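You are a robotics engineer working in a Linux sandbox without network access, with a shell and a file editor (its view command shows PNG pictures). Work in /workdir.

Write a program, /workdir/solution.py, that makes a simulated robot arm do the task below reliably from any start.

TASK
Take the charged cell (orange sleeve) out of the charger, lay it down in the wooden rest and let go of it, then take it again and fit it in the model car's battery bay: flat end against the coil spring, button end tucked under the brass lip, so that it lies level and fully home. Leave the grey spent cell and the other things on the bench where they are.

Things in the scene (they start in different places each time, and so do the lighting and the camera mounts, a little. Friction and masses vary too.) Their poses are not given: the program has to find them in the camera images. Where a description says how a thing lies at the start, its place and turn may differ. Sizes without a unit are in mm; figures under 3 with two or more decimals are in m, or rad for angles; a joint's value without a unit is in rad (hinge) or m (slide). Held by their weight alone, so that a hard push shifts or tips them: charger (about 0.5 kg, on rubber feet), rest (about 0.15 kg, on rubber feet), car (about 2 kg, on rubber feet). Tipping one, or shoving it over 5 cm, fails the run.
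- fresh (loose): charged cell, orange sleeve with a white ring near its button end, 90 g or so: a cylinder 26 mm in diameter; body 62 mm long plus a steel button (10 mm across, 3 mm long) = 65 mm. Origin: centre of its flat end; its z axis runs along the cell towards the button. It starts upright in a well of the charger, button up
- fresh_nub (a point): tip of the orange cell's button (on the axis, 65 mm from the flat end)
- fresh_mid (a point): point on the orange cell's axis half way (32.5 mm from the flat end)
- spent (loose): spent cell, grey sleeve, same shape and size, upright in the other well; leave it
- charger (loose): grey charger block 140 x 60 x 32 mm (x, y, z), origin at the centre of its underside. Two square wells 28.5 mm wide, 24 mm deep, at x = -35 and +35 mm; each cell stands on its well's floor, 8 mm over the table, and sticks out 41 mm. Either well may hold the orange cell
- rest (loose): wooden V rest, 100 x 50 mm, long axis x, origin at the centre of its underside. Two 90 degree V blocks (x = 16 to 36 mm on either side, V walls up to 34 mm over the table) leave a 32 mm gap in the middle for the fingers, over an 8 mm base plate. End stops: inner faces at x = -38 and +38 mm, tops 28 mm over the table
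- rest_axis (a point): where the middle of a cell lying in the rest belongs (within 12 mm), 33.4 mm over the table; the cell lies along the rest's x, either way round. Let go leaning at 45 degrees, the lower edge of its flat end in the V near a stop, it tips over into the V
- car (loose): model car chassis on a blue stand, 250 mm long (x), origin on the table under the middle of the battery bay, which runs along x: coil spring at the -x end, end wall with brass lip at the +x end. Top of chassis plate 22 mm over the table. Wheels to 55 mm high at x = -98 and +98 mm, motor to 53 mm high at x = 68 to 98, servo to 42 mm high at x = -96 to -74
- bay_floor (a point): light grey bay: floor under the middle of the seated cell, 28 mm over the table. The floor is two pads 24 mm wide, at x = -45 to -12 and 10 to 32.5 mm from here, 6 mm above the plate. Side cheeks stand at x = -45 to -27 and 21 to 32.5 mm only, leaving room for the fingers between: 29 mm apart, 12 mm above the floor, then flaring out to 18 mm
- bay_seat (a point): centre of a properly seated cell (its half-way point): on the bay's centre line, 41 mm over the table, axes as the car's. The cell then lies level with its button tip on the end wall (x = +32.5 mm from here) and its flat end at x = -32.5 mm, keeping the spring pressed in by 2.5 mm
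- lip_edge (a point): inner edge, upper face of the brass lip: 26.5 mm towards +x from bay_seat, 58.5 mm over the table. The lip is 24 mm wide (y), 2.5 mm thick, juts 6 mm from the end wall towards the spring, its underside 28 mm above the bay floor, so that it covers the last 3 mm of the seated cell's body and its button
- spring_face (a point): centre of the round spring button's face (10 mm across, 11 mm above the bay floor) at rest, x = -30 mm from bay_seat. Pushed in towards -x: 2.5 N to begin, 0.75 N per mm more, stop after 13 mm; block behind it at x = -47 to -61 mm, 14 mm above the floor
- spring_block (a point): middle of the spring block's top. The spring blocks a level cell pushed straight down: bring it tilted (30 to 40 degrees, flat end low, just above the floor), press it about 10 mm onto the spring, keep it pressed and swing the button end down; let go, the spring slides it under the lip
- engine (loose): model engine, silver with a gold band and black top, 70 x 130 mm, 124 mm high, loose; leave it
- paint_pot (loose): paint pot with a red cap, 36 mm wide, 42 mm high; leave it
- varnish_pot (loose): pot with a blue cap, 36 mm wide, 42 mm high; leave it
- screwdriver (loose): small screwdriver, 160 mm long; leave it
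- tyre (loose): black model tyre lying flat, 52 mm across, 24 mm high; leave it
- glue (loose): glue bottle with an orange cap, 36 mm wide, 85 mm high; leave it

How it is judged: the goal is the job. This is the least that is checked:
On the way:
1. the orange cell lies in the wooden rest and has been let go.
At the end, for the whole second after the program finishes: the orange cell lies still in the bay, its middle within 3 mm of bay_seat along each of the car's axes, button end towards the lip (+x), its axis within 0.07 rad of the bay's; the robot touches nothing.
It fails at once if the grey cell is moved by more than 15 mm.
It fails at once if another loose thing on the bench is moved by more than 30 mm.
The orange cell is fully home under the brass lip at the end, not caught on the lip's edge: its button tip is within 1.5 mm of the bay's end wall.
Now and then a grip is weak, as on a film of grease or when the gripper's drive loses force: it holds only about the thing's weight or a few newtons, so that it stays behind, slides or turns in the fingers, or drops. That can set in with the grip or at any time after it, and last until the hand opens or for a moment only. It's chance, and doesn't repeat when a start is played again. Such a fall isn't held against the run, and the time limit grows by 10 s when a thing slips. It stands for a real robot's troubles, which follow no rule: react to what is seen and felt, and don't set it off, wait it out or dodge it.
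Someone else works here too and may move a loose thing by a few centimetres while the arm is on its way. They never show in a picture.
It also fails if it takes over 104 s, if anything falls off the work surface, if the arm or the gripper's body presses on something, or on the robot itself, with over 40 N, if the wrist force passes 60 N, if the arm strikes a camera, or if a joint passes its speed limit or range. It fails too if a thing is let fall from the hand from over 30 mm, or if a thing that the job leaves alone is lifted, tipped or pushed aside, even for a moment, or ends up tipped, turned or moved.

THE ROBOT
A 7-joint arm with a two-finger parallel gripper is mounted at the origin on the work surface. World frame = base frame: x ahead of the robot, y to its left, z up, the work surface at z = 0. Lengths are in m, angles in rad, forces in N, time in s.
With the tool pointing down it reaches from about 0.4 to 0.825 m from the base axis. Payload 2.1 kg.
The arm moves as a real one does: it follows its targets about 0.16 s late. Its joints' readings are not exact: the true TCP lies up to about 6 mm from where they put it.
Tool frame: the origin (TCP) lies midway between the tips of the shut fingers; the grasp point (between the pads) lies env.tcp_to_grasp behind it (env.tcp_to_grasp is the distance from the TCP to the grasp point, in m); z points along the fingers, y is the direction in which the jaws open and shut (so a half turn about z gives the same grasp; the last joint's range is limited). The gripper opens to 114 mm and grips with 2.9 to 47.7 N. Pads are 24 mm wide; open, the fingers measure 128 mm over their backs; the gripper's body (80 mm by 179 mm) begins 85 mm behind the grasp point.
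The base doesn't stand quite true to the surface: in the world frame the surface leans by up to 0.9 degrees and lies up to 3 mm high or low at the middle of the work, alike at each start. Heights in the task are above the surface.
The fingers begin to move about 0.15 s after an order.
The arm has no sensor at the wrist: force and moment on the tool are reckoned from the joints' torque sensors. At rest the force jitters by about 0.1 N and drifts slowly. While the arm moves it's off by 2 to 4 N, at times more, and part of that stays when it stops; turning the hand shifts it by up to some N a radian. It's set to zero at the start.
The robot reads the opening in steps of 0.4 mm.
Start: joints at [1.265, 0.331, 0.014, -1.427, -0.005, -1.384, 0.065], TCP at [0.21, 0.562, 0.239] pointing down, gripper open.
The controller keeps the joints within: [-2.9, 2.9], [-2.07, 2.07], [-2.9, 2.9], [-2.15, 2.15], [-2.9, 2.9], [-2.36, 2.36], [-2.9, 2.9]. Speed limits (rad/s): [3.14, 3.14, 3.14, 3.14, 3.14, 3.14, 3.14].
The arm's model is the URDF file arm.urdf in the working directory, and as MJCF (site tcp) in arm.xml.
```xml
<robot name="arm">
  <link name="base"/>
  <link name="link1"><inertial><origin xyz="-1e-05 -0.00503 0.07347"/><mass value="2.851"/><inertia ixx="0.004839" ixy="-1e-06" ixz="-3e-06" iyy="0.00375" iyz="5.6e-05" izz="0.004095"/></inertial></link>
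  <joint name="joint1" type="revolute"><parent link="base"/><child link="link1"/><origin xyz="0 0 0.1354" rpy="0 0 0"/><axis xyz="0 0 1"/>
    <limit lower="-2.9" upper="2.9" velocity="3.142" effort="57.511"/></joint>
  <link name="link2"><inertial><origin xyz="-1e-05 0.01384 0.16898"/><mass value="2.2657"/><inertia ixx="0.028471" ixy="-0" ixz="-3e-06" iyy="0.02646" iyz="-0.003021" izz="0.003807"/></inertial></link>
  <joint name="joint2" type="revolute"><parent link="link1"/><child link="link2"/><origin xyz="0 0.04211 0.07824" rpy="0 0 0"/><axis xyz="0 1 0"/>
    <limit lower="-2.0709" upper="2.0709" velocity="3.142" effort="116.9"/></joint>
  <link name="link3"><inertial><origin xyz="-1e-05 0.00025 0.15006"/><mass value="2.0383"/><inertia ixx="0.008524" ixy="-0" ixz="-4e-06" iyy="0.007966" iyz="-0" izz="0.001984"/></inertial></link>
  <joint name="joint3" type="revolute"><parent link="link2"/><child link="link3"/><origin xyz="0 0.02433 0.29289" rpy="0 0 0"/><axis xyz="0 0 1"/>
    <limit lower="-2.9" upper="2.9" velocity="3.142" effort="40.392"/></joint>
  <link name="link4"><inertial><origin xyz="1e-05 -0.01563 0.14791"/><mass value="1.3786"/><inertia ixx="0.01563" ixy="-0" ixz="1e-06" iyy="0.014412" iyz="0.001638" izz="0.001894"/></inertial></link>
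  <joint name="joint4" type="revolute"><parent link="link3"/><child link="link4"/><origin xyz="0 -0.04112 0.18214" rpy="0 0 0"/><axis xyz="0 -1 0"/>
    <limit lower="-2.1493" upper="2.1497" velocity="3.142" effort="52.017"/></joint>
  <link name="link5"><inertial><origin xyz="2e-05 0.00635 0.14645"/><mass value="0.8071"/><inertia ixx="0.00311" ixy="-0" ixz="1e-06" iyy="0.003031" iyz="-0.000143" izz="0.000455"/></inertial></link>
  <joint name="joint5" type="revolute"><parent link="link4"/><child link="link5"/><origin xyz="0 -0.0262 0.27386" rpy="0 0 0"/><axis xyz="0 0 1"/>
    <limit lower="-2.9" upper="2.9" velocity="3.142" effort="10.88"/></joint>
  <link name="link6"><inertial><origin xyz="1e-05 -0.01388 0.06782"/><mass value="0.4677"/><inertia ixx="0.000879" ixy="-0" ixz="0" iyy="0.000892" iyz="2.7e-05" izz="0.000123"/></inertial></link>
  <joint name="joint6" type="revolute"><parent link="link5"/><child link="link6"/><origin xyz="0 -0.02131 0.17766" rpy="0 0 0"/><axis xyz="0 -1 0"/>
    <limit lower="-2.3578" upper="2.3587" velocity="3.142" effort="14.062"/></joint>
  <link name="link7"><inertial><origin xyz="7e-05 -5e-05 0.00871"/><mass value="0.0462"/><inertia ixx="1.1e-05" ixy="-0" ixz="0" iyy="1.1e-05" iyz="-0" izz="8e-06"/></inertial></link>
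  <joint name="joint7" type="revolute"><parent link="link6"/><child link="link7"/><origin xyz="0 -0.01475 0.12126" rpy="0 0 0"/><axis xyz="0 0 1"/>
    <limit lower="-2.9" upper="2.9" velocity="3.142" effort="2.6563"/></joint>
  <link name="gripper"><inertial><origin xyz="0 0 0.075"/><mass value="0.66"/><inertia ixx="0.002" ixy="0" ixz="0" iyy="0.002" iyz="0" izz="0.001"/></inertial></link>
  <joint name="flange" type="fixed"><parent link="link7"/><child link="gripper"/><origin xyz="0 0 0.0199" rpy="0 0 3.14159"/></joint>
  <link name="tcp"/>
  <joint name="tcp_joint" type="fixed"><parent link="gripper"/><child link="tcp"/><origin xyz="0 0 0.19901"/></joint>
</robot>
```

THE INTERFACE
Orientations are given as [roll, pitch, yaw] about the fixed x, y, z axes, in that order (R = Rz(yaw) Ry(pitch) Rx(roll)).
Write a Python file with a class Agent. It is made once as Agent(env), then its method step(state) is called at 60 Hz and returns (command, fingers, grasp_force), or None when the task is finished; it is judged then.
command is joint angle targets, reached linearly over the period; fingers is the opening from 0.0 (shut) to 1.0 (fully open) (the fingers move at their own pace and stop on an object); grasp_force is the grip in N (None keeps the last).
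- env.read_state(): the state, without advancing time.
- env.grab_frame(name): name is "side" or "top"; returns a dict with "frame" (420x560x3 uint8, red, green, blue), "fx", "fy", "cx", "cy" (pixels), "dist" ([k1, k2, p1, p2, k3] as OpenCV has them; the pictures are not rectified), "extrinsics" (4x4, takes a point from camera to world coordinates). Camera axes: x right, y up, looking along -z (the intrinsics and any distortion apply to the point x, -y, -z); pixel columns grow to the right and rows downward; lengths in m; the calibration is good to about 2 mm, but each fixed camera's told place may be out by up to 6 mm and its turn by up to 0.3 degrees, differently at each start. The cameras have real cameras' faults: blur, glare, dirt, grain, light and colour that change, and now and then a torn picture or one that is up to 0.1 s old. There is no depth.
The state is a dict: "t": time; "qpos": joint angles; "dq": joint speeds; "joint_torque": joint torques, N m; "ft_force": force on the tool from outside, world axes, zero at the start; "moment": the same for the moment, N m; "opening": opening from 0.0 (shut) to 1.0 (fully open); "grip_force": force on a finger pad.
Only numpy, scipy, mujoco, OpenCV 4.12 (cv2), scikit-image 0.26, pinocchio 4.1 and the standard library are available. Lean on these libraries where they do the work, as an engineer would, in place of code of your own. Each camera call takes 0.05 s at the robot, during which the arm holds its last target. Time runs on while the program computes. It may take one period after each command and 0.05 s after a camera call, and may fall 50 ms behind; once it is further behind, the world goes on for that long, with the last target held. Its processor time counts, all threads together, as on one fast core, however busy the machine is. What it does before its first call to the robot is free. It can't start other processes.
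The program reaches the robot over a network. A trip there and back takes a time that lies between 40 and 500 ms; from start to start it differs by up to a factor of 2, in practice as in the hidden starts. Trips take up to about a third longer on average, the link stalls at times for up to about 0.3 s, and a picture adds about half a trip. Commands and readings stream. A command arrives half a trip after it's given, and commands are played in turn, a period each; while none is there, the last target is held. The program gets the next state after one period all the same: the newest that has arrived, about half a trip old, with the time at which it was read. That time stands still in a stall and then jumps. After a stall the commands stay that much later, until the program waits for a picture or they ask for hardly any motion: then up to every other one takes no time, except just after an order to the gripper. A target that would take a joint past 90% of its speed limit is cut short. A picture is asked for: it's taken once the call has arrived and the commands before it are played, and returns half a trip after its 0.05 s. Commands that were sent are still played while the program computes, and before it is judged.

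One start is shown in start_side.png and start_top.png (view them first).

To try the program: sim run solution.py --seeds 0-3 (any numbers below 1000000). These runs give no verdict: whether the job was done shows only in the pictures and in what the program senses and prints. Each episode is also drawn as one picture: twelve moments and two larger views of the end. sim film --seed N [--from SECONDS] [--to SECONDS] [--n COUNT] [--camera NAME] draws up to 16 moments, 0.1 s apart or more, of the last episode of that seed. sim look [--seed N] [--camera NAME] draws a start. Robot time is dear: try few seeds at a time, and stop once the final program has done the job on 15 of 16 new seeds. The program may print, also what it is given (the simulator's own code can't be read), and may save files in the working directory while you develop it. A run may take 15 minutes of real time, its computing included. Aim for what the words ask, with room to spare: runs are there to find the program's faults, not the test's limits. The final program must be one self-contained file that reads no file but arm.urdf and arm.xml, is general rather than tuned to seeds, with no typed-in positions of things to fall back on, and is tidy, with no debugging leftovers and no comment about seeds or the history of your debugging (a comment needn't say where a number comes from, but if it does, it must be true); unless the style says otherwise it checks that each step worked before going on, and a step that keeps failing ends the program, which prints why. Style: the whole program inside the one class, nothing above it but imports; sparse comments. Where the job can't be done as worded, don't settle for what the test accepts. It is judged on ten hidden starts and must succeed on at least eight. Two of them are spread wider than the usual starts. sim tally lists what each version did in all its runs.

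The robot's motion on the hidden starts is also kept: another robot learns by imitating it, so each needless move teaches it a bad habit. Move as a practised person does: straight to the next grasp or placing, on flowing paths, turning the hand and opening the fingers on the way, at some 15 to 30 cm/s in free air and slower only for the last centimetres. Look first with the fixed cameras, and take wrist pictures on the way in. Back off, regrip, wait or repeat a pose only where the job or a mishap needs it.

View /workdir/start_side.png

View /workdir/start_top.png

```bash
cd /workdir; ls -la; cat arm.xml; sim --help; nproc; python -V
```

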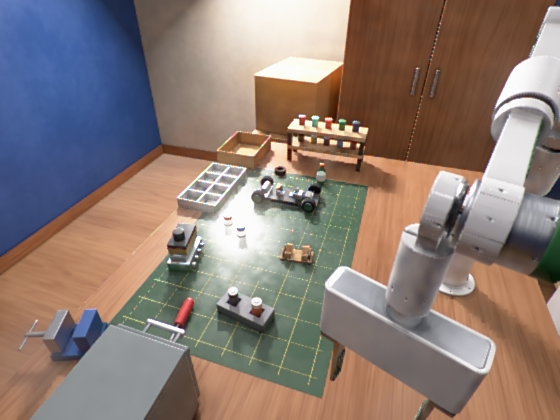

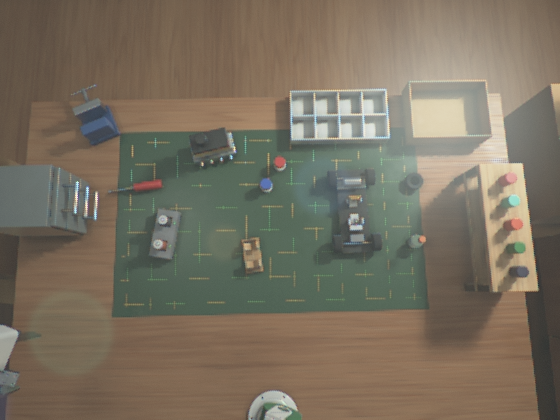

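```text
total 584
drwxr-xr-x  3 agent agent   4096 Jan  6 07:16 .
drwxr-xr-x 23 root  root    4096 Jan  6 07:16 ..
-rw-r--r--  1 agent agent   3466 Jan  1  1970 arm.urdf
-rw-r--r--  1 agent agent   2408 Jan  1  1970 arm.xml
drwxr-xr-x  2 agent agent   4096 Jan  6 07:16 pics
-rw-r--r--  1 agent agent 283938 Jan  1  1970 start_side.png
-rw-r--r--  1 agent agent 289841 Jan  1  1970 start_top.png
<mujoco model="arm">
  <compiler angle="radian" eulerseq="XYZ"/>
  <worldbody>
    <body name="link1" pos="0 0 0.1354" euler="0 0 0">
      <joint name="joint1" axis="0 0 1" range="-2.9 2.9" armature="0.282"/>
      <inertial pos="-1e-05 -0.00503 0.07347" mass="2.851" fullinertia="0.004839 0.00375 0.004095 -1e-06 -3e-06 5.6e-05"/>
      <body name="link2" pos="0 0.04211 0.07824" euler="0 0 0">
        <joint name="joint2" axis="0 1 0" range="-2.0709 2.0709" armature="0.573"/>
        <inertial pos="-1e-05 0.01384 0.16898" mass="2.2657" fullinertia="0.028471 0.02646 0.003807 -0 -3e-06 -0.003021"/>
        <body name="link3" pos="0 0.02433 0.29289" euler="0 0 0">
          <joint name="joint3" axis="0 0 1" range="-2.9 2.9" armature="0.123"/>
          <inertial pos="-1e-05 0.00025 0.15006" mass="2.0383" fullinertia="0.008524 0.007966 0.001984 -0 -4e-06 -0"/>
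          <body name="link4" pos="0 -0.04112 0.18214" euler="0 0 0">
            <joint name="joint4" axis="0 -1 0" range="-2.1493 2.1497" armature="0.134"/>
            <inertial pos="1e-05 -0.01563 0.14791" mass="1.3786" fullinertia="0.01563 0.014412 0.001894 -0 1e-06 0.001638"/>
            <body name="link5" pos="0 -0.0262 0.27386" euler="0 0 0">
              <joint name="joint5" axis="0 0 1" range="-2.9 2.9" armature="0.0207"/>
              <inertial pos="2e-05 0.00635 0.14645" mass="0.8071" fullinertia="0.00311 0.003031 0.000455 -0 1e-06 -0.000143"/>
              <body name="link6" pos="0 -0.02131 0.17766" euler="0 0 0">
                <joint name="joint6" axis="0 -1 0" range="-2.3578 2.3587" armature="0.0204"/>
                <inertial pos="1e-05 -0.01388 0.06782" mass="0.4677" fullinertia="0.000879 0.000892 0.000123 -0 0 2.7e-05"/>
                <body name="link7" pos="0 -0.01475 0.12126" euler="0 0 0">
                  <joint name="joint7" axis="0 0 1" range="-2.9 2.9" armature="0.00213"/>
                  <inertial pos="7e-05 -5e-05 0.00871" mass="0.0462" fullinertia="1.1e-05 1.1e-05 8e-06 -0 0 -0"/>
                  <body name="gripper" pos="0 0 0.0199" euler="0 0 3.14159">
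                    <inertial pos="0 0 0.075" mass="0.66" diaginertia="0.002 0.002 0.001"/>
                    <site name="tcp" pos="0 0 0.19901"/>
                  </body>
                </body>
              </body>
            </body>
          </body>
        </body>
      </body>
    </body>
  </worldbody>
</mujoco>usage: sim [-h] {run,look,film,tally} ...

positional arguments:
  {run,look,film,tally}

options:
  -h, --help            show this help message and exit
4
Python 3.13.15
```

```bash
cd /workdir; sim run --help; sim look --help; sim film --help; sim tally --help; ls pics
cat > cap.py <<'E'
import numpy as np, pickle, time, os
class Agent:
    def __init__(s, env):
        s.env=env
        st=env.read_state(); print(st, env.tcp_to_grasp, [a for a in dir(env) if not a.startswith('_')])
        fr=[]
        for i in range(4):
            for n in ('top','side'):
                f=env.grab_frame(n); f['name']=n; f['t']=env.read_state()['t']; fr.append(f)
        print([f['t'] for f in fr])
        for f in fr[:2]: print({k:v for k,v in f.items() if k!='frame'})
        os.makedirs('data',exist_ok=True)
        pickle.dump(fr,open('data/c%d.pkl'%time.time_ns(),'wb'))
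    def step(s,st): return None
E
sim run cap.py --seeds 0-1; ls data pics
```

```text
usage: sim run [-h] [--seeds SEEDS] [--film] program

positional arguments:
  program

options:
  -h, --help     show this help message and exit
  --seeds SEEDS
  --film
usage: sim look [-h] [--seed SEED] [--camera CAMERA]

options:
  -h, --help       show this help message and exit
  --seed SEED
  --camera CAMERA
usage: sim film [-h] [--seed SEED] [--from START] [--to STOP] [--n N]
                [--camera CAMERA]

options:
  -h, --help       show this help message and exit
  --seed SEED
  --from START
  --to STOP
  --n N
  --camera CAMERA
usage: sim tally [-h] [program]

positional arguments:
  program

options:
  -h, --help  show this help message and exit
seed 0: ran (4.47 s)
  peaks (forces smoothed over 0.04 s; joint_speed as a share of its limit): {'wrist_N': 0.01, 'joint_speed': 0.0}
  printed:
    {'t': 0.0, 'qpos': array([ 1.26522170e+00,  3.34747114e-01,  1.72641615e-02, -1.42730823e+00,
           -2.39466885e-05, -1.38032141e+00,  6.63811928e-02]), 'dq': array([-0.00044798, -0.00033091, -0.00049374,  0.0008046 , -0.0007611 ,
            0.0004256 , -0.000354  ]), 'joint_torque': array([ 2.64379579e-02, -1.89738115e+01, -9.24766774e-01,  1.25228128e+01,
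           -4.29843555e-01, -1.37142750e-02,  3.41053222e-02]), 'ft_force': array([0., 0., 0.]), 'moment': array([-0.00326239, -0.00211023, -0.00490715]), 'grip_force': 0.0, 'opening': 0.9995243966883917} 0.0115 ['IKError', 'grab_frame', 'read_state', 'tcp_to_grasp']
    [0.2667, 0.6667, 1.0583, 1.475, 1.8583, 2.2667, 2.675, 3.0583]
    {'fx': 405.74333333333334, 'fy': 405.88916666666665, 'cx': 281.18, 'cy': 209.58166666666665, 'dist': array([ 8.700e-03, -5.664e-02, -3.500e-04,  8.000e-05,  3.764e-02]), 'extrinsics': array([[-0.00728263,  0.98505511, -0.17208542,  0.3736363 ],
           [-0.99993765, -0.00571682,  0.00959287, -0.04012296],
           [ 0.00846573,  0.17214455,  0.98503532,  1.19677712],
           [ 0.        ,  0.        ,  0.        ,  1.        ]]), 'name': 'top', 't': 0.2667}
    {'fx': 344.45250000000004, 'fy': 343.56, 'cx': 272.12375, 'cy': 211.46875, 'dist': array([-0.05142,  0.05377, -0.00019,  0.00067, -0.01749]), 'extrinsics': array([[-0.942662  ,  0.20850484, -0.26060332,  0.27239196],
           [-0.33305612, -0.53740525,  0.77477043,  0.83876894],
           [ 0.02149379,  0.81714217,  0.57603532,  0.7285827 ],
           [ 0.        ,  0.        ,  0.        ,  1.        ]]), 'name': 'side', 't': 0.6667}
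seed 1: ran (4.34 s)
  peaks (forces smoothed over 0.04 s; joint_speed as a share of its limit): {'wrist_N': 0.01, 'joint_speed': 0.0}
  printed:
    {'t': 0.0, 'qpos': array([ 1.26522348e+00,  3.34748747e-01,  1.72616756e-02, -1.42731000e+00,
           -2.34431410e-05, -1.38031669e+00,  6.63776694e-02]), 'dq': array([-3.56073980e-04, -9.75037492e-05,  7.05328866e-04,  1.34830187e-03,
           -6.82207329e-04, -5.14607228e-05, -1.73944378e-04]), 'joint_torque': array([ 2.94018301e-02, -1.89517575e+01, -9.14164601e-01,  1.25490657e+01,
           -4.10198111e-01, -5.24398481e-03,  3.37600155e-02]), 'ft_force': array([0., 0., 0.]), 'moment': array([ 0.00484243, -0.01107925,  0.00327791]), 'grip_force': 0.0, 'opening': 0.9995243966883917} 0.0115 ['IKError', 'grab_frame', 'read_state', 'tcp_to_grasp']
    [0.2583, 0.6417, 1.0333, 1.4083, 1.8, 2.175, 2.55, 2.9333]
    {'fx': 405.74333333333334, 'fy': 405.88916666666665, 'cx': 281.18, 'cy': 209.58166666666665, 'dist': array([ 8.700e-03, -5.664e-02, -3.500e-04,  8.000e-05,  3.764e-02]), 'extrinsics': array([[-0.01985416,  0.98339305, -0.18039934,  0.35620624],
           [-0.99980024, -0.01911345,  0.00584348, -0.02940948],
           [ 0.00229838,  0.18047932,  0.98357609,  1.2178283 ],
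           [ 0.        ,  0.        ,  0.        ,  1.        ]]), 'name': 'top', 't': 0.2583}
    {'fx': 344.45250000000004, 'fy': 343.56, 'cx': 272.12375, 'cy': 211.46875, 'dist': array([-0.05142,  0.05377, -0.00019,  0.00067, -0.01749]), 'extrinsics': array([[-0.95185154,  0.168891  , -0.25584073,  0.2720105 ],
           [-0.30630984, -0.55763732,  0.77150172,  0.85319404],
           [-0.01236664,  0.81272163,  0.58252092,  0.74290629],
           [ 0.        ,  0.        ,  0.        ,  1.        ]]), 'name': 'side', 't': 0.6417}
2 run
data:
c1799219822183174390.pkl
c1799219822945828820.pkl

pics:
```

```bash
cd /workdir; sed -i 's/print(st.*$/pass/; /print/d' cap.py; sed -i 's/for i in range(4)/for i in range(3)/' cap.py; cat cap.py; for s in $(seq 2 15); do sim run cap.py --seeds $s >/dev/null; f=$(ls -t data/c*.pkl|head -1); mv $f data/s$s.pkl; done; a=($(ls data/c*)); mv ${a[0]} data/s0.pkl; mv ${a[1]} data/s1.pkl; ls data pics; sim tally
cat > v.py <<'E'
import pickle,cv2,numpy as np,sys
for n,k in (('top',0),('side',1)):
    ims=[pickle.load(open(f'data/s{s}.pkl','rb'))[k]['frame'][...,::-1] for s in range(12)]
    cv2.imwrite(f'all_{n}.png',np.vstack([np.hstack(ims[i*3:i*3+3]) for i in range(4)]))
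E
python v.py
```

```text
import numpy as np, pickle, time, os
class Agent:
    def __init__(s, env):
        s.env=env
        st=env.read_state(); pass
        fr=[]
        for i in range(3):
            for n in ('top','side'):
                f=env.grab_frame(n); f['name']=n; f['t']=env.read_state()['t']; fr.append(f)
        os.makedirs('data',exist_ok=True)
        pickle.dump(fr,open('data/c%d.pkl'%time.time_ns(),'wb'))
    def step(s,st): return None
data:
s0.pkl
s1.pkl
s10.pkl
s11.pkl
s12.pkl
s13.pkl
s14.pkl
s15.pkl
s2.pkl
s3.pkl
s4.pkl
s5.pkl
s6.pkl
s7.pkl
s8.pkl
s9.pkl

pics:
version 1, cap.py: 2 runs, on seeds 0-1; peak wrist force 0 N, highest fall 0 mm, largest shift of a thing to be left alone 0 mm
version 2, cap.py: 14 runs, on seeds 2-15; peak wrist force 0 N, highest fall 0 mm, largest shift of a thing to be left alone 0 mm
The program as it stands hasn't run.
```

View /workdir/all_top.png

View /workdir/all_side.png

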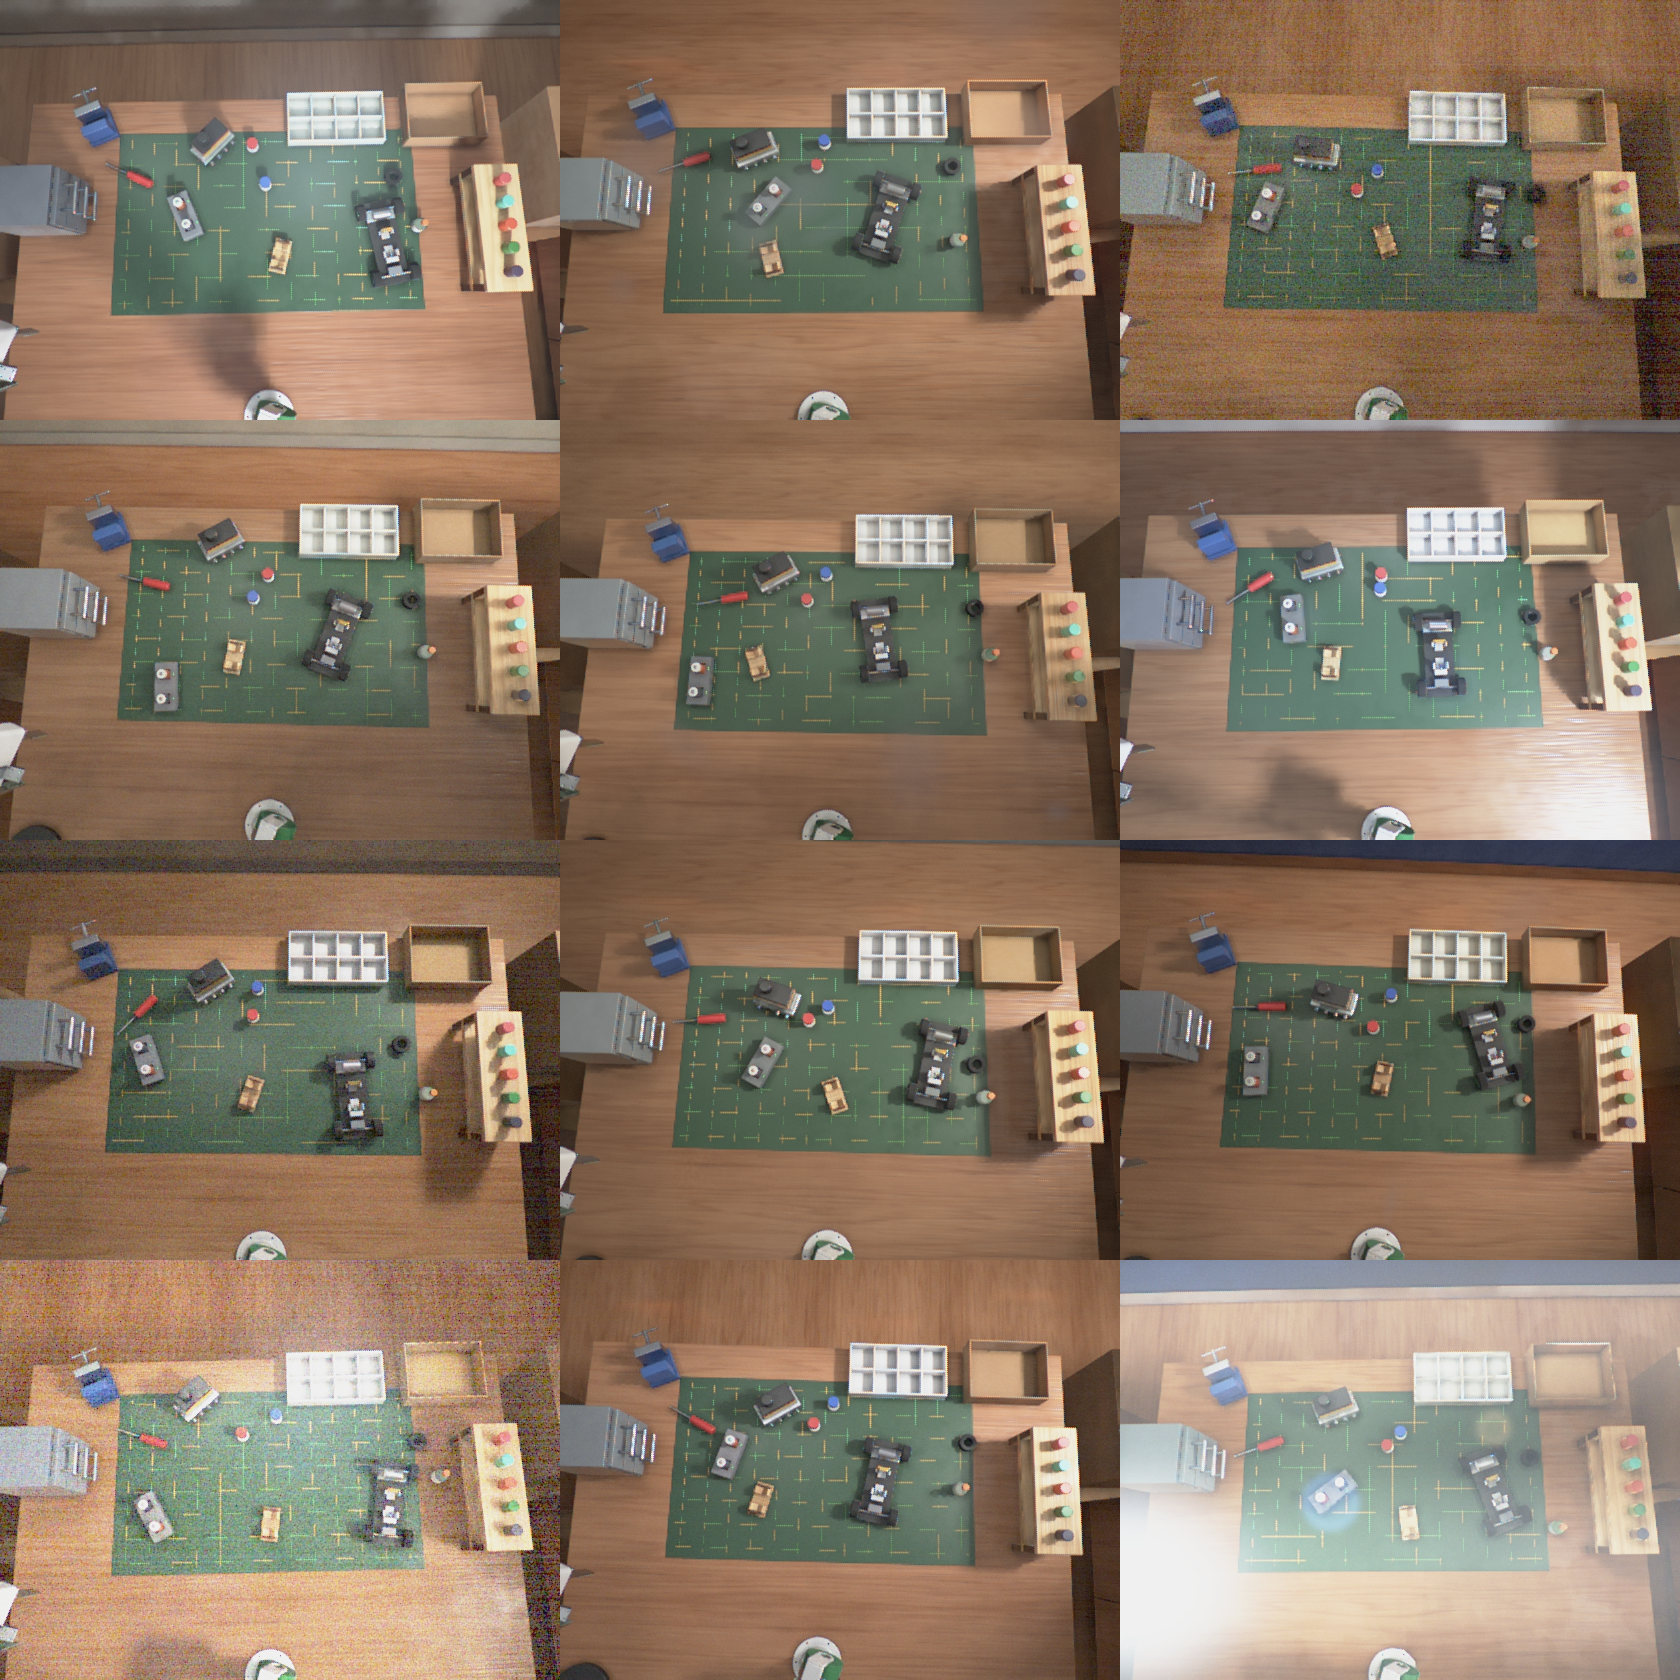

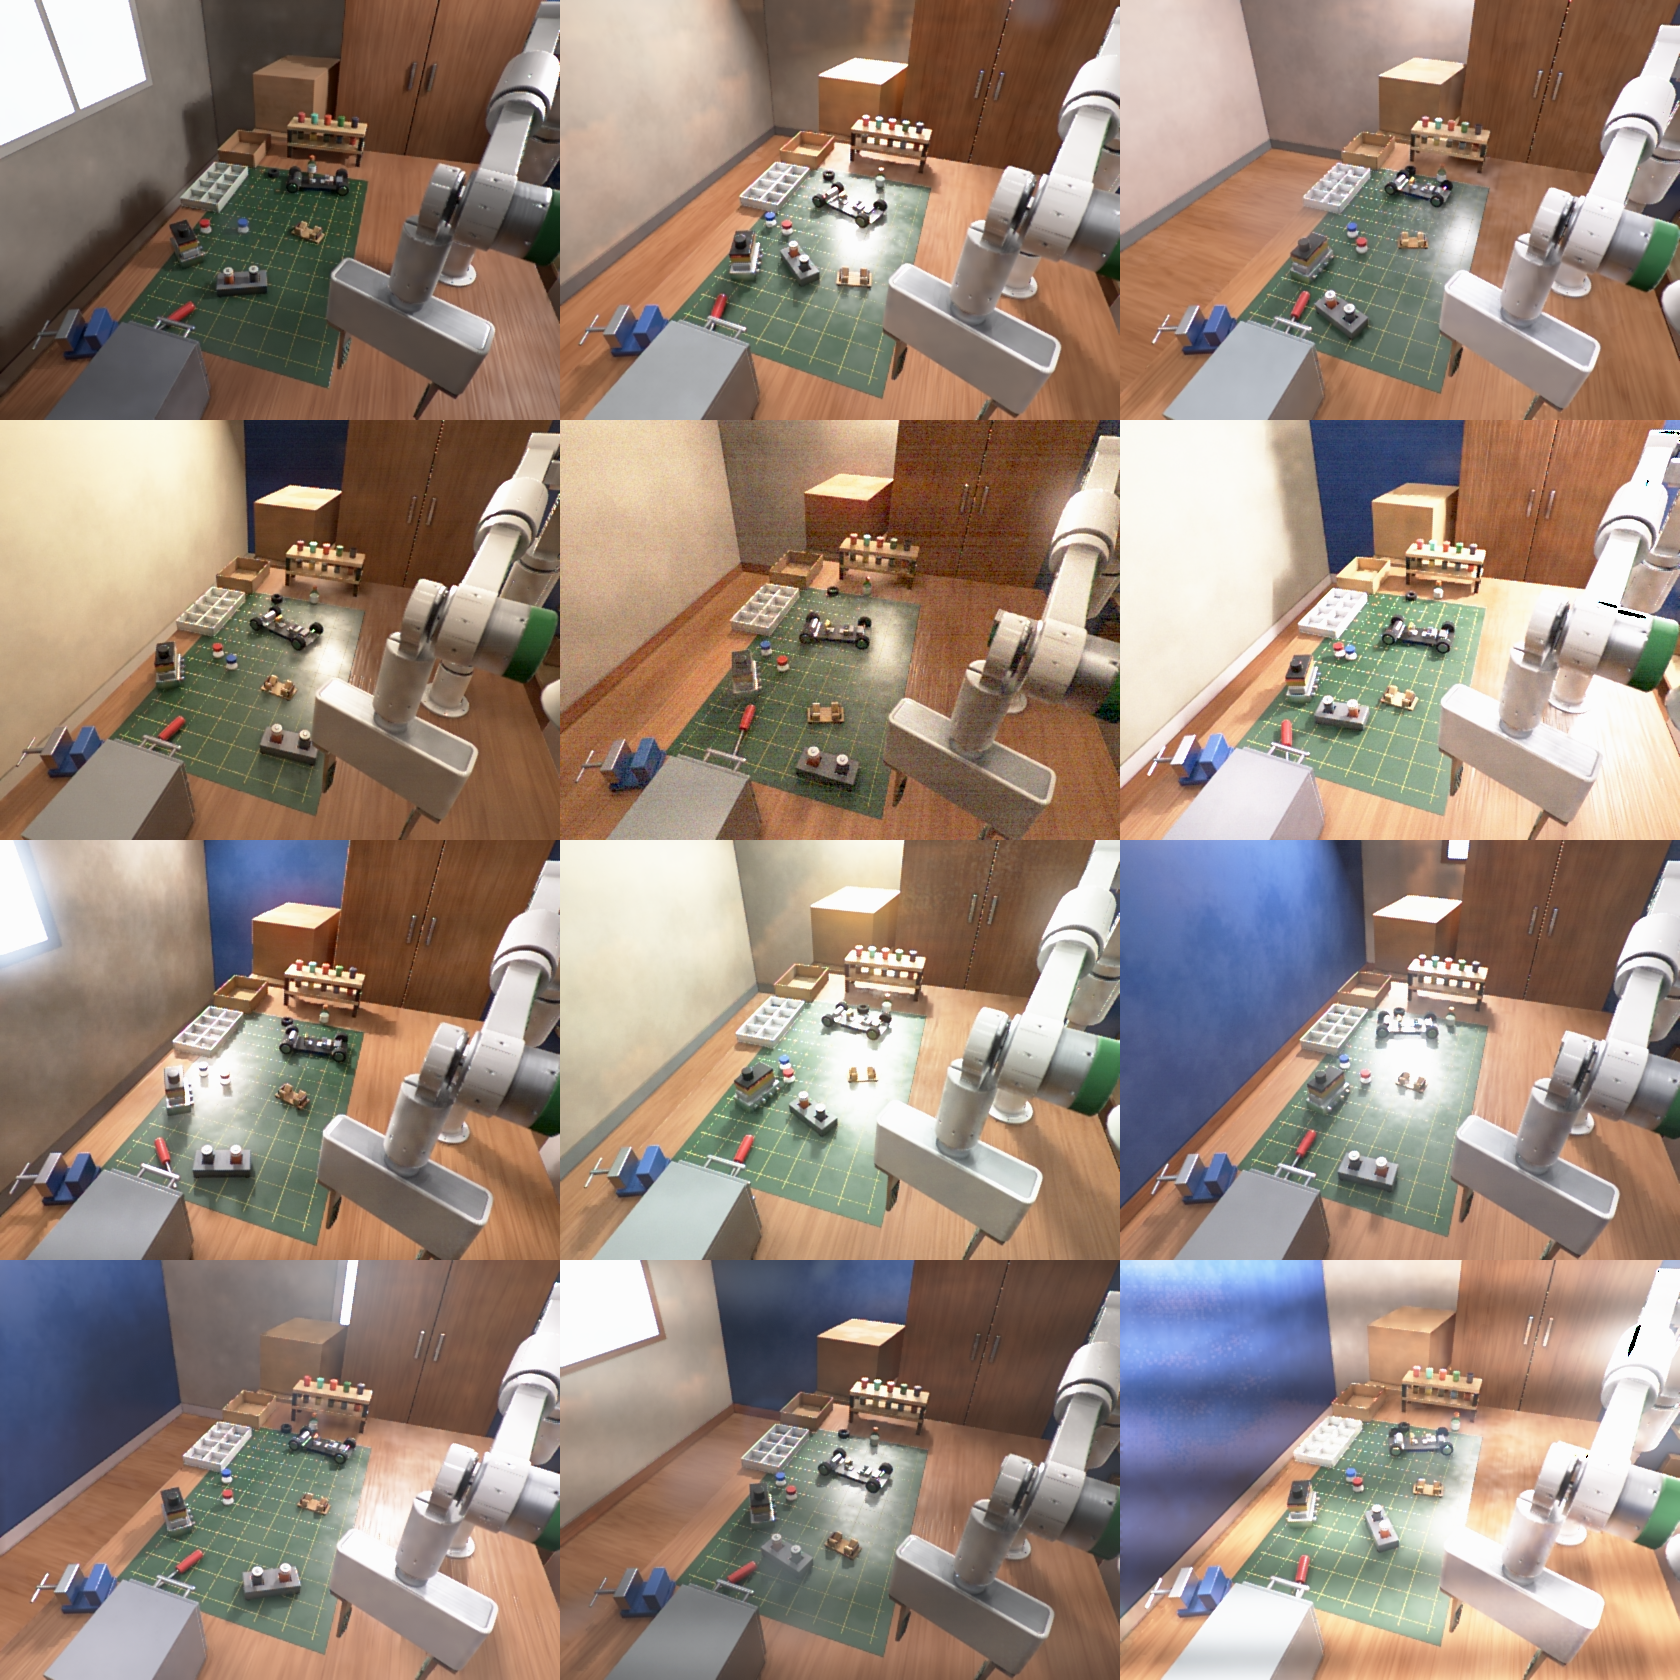

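```bash
cd /workdir; cat > lib.py <<'E'
import pickle,cv2,numpy as np
def load(s): return pickle.load(open(f'data/s{s}.pkl','rb'))
def proj(f,P):
    E=f['extrinsics']; c=(np.asarray(P,float)-E[:3,3])@E[:3,:3]
    x=c[...,0]/-c[...,2]; y=-c[...,1]/-c[...,2]; k1,k2,p1,p2,k3=f['dist']; r=x*x+y*y
    g=1+r*(k1+r*(k2+r*k3))
    return np.stack([f['fx']*(x*g+2*p1*x*y+p2*(r+2*x*x))+f['cx'],f['fy']*(y*g+p1*(r+2*y*y)+2*p2*x*y)+f['cy']],-1)
def ortho(f,img,c,yaw,z,L,W,res):
    u,v=np.meshgrid(np.arange(-L/2,L/2,res),np.arange(W/2,-W/2,-res))
    P=np.stack([c[0]+u*np.cos(yaw)-v*np.sin(yaw),c[1]+u*np.sin(yaw)+v*np.cos(yaw),u*0+z],-1)
    p=proj(f,P).astype(np.float32)
    return cv2.remap(img,p[...,0],p[...,1],cv2.INTER_CUBIC)
def avg(fr,n):
    f=[x for x in fr if x['name']==n]; return f[0],np.mean([x['frame'] for x in f],0).astype(np.float32)
E
cat > v.py <<'E'
from lib import *
rows=[]
for s in (1,4,5):
    fr=load(s); f,im=avg(fr,'top')
    rows.append(ortho(f,im,(0.6,0),-np.pi/2,0.03,1.0,0.4,0.0006))
cv2.imwrite('o.png',np.vstack(rows)[...,::-1])
rows=[]
for s in (1,4,5):
    fr=load(s); f,im=avg(fr,'side')
    rows.append(cv2.resize(im[160:380,170:370],None,fx=4,fy=4,interpolation=cv2.INTER_CUBIC))
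cv2.imwrite('o2.png',np.hstack(rows)[...,::-1])
for s in range(16):
    fr=load(s); print(s,np.round(np.diff([f['t'] for f in fr]),2),fr[0]['extrinsics'][:3,3].round(3),fr[1]['extrinsics'][:3,3].round(3), np.abs(fr[0]['extrinsics']-fr[2]['extrinsics']).max(), [f['frame'].mean().round(1) for f in fr])
E
python v.py; sim look --seed 1 --camera foo
```

View /workdir/o.png

View /workdir/o2.png

```text
0 [0.38 0.39 0.38 0.39 0.37 0.38 0.38] [ 0.356 -0.029  1.218] [0.272 0.853 0.743] 0.0 [np.float64(122.5), np.float64(97.9), np.float64(122.5), np.float64(98.2), np.float64(122.5), np.float64(97.9), np.float64(122.5), np.float64(97.6)]
1 [0.4  0.39 0.42 0.38 0.41 0.41 0.38] [ 0.374 -0.04   1.197] [0.272 0.839 0.729] 0.0 [np.float64(107.9), np.float64(136.1), np.float64(107.8), np.float64(136.1), np.float64(107.8), np.float64(136.1), np.float64(107.8), np.float64(136.1)]
2 [0.43 0.42 0.39 0.41 0.39] [ 0.368 -0.012  1.223] [0.268 0.857 0.765] 0.0 [np.float64(101.5), np.float64(138.5), np.float64(102.0), np.float64(138.7), np.float64(102.0), np.float64(138.7)]
3 [0.48 0.45 0.48 0.47 0.47] [ 0.381 -0.029  1.224] [0.252 0.863 0.729] 0.0 [np.float64(109.5), np.float64(125.7), np.float64(109.7), np.float64(125.8), np.float64(109.3), np.float64(125.8)]
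4 [0.38 0.4  0.37 0.38 0.39] [ 0.357 -0.042  1.221] [0.288 0.826 0.758] 0.0 [np.float64(102.0), np.float64(122.1), np.float64(101.3), np.float64(122.8), np.float64(101.7), np.float64(122.8)]
5 [0.48 0.5  0.5  0.48 0.48] [ 0.366 -0.018  1.209] [0.255 0.85  0.748] 0.0 [np.float64(131.8), np.float64(179.4), np.float64(131.9), np.float64(179.3), np.float64(131.5), np.float64(179.3)]
6 [0.31 0.3  0.44 0.3  0.32] [ 0.393 -0.044  1.211] [0.273 0.839 0.742] 0.0 [np.float64(103.1), np.float64(129.3), np.float64(103.1), np.float64(129.8), np.float64(103.4), np.float64(129.4)]
7 [0.46 0.42 0.43 0.42 0.42] [ 0.353 -0.039  1.202] [0.254 0.835 0.749] 0.0 [np.float64(105.3), np.float64(167.1), np.float64(105.2), np.float64(167.2), np.float64(105.2), np.float64(167.2)]
8 [0.32 0.29 0.33 0.35 0.3 ] [ 0.388 -0.021  1.214] [0.287 0.841 0.767] 0.0 [np.float64(94.6), np.float64(133.7), np.float64(94.4), np.float64(133.7), np.float64(93.6), np.float64(133.7)]
9 [0.49 0.48 0.53 0.49 0.5 ] [ 0.367 -0.03   1.222] [0.286 0.855 0.751] 0.0 [np.float64(152.3), np.float64(129.6), np.float64(152.0), np.float64(129.3), np.float64(151.6), np.float64(128.8)]
10 [0.33 0.33 0.36 0.35 0.32] [ 0.393 -0.039  1.228] [0.29  0.858 0.767] 0.0 [np.float64(110.4), np.float64(117.4), np.float64(110.1), np.float64(117.4), np.float64(110.1), np.float64(113.0)]
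11 [0.52 0.49 0.57 0.54 0.55] [ 0.363 -0.037  1.228] [0.279 0.837 0.771] 0.0 [np.float64(180.7), np.float64(168.8), np.float64(178.8), np.float64(170.1), np.float64(175.8), np.float64(169.2)]
12 [0.37 0.36 0.35 0.36 0.35] [ 0.376 -0.023  1.211] [0.256 0.858 0.761] 0.0 [np.float64(115.0), np.float64(115.7), np.float64(115.3), np.float64(107.3), np.float64(115.0), np.float64(110.8)]
13 [0.44 0.41 0.42 0.42 0.43] [ 0.391 -0.032  1.224] [0.259 0.845 0.759] 0.0 [np.float64(104.6), np.float64(120.8), np.float64(104.5), np.float64(120.8), np.float64(104.4), np.float64(120.7)]
14 [0.52 0.48 0.51 0.49 0.49] [ 0.387 -0.03   1.215] [0.264 0.836 0.747] 0.0 [np.float64(116.8), np.float64(95.2), np.float64(117.8), np.float64(95.3), np.float64(119.2), np.float64(95.2)]
15 [0.56 0.53 0.55 0.57 0.56] [ 0.364 -0.025  1.223] [0.267 0.851 0.759] 0.0 [np.float64(104.8), np.float64(132.2), np.float64(104.8), np.float64(130.8), np.float64(104.8), np.float64(131.3)]
[ WARN:0@0.394] global loadsave.cpp:1063 imwrite_ Unsupported depth image for selected encoder is fallbacked to CV_8U.
refused: cameras: side, top
```

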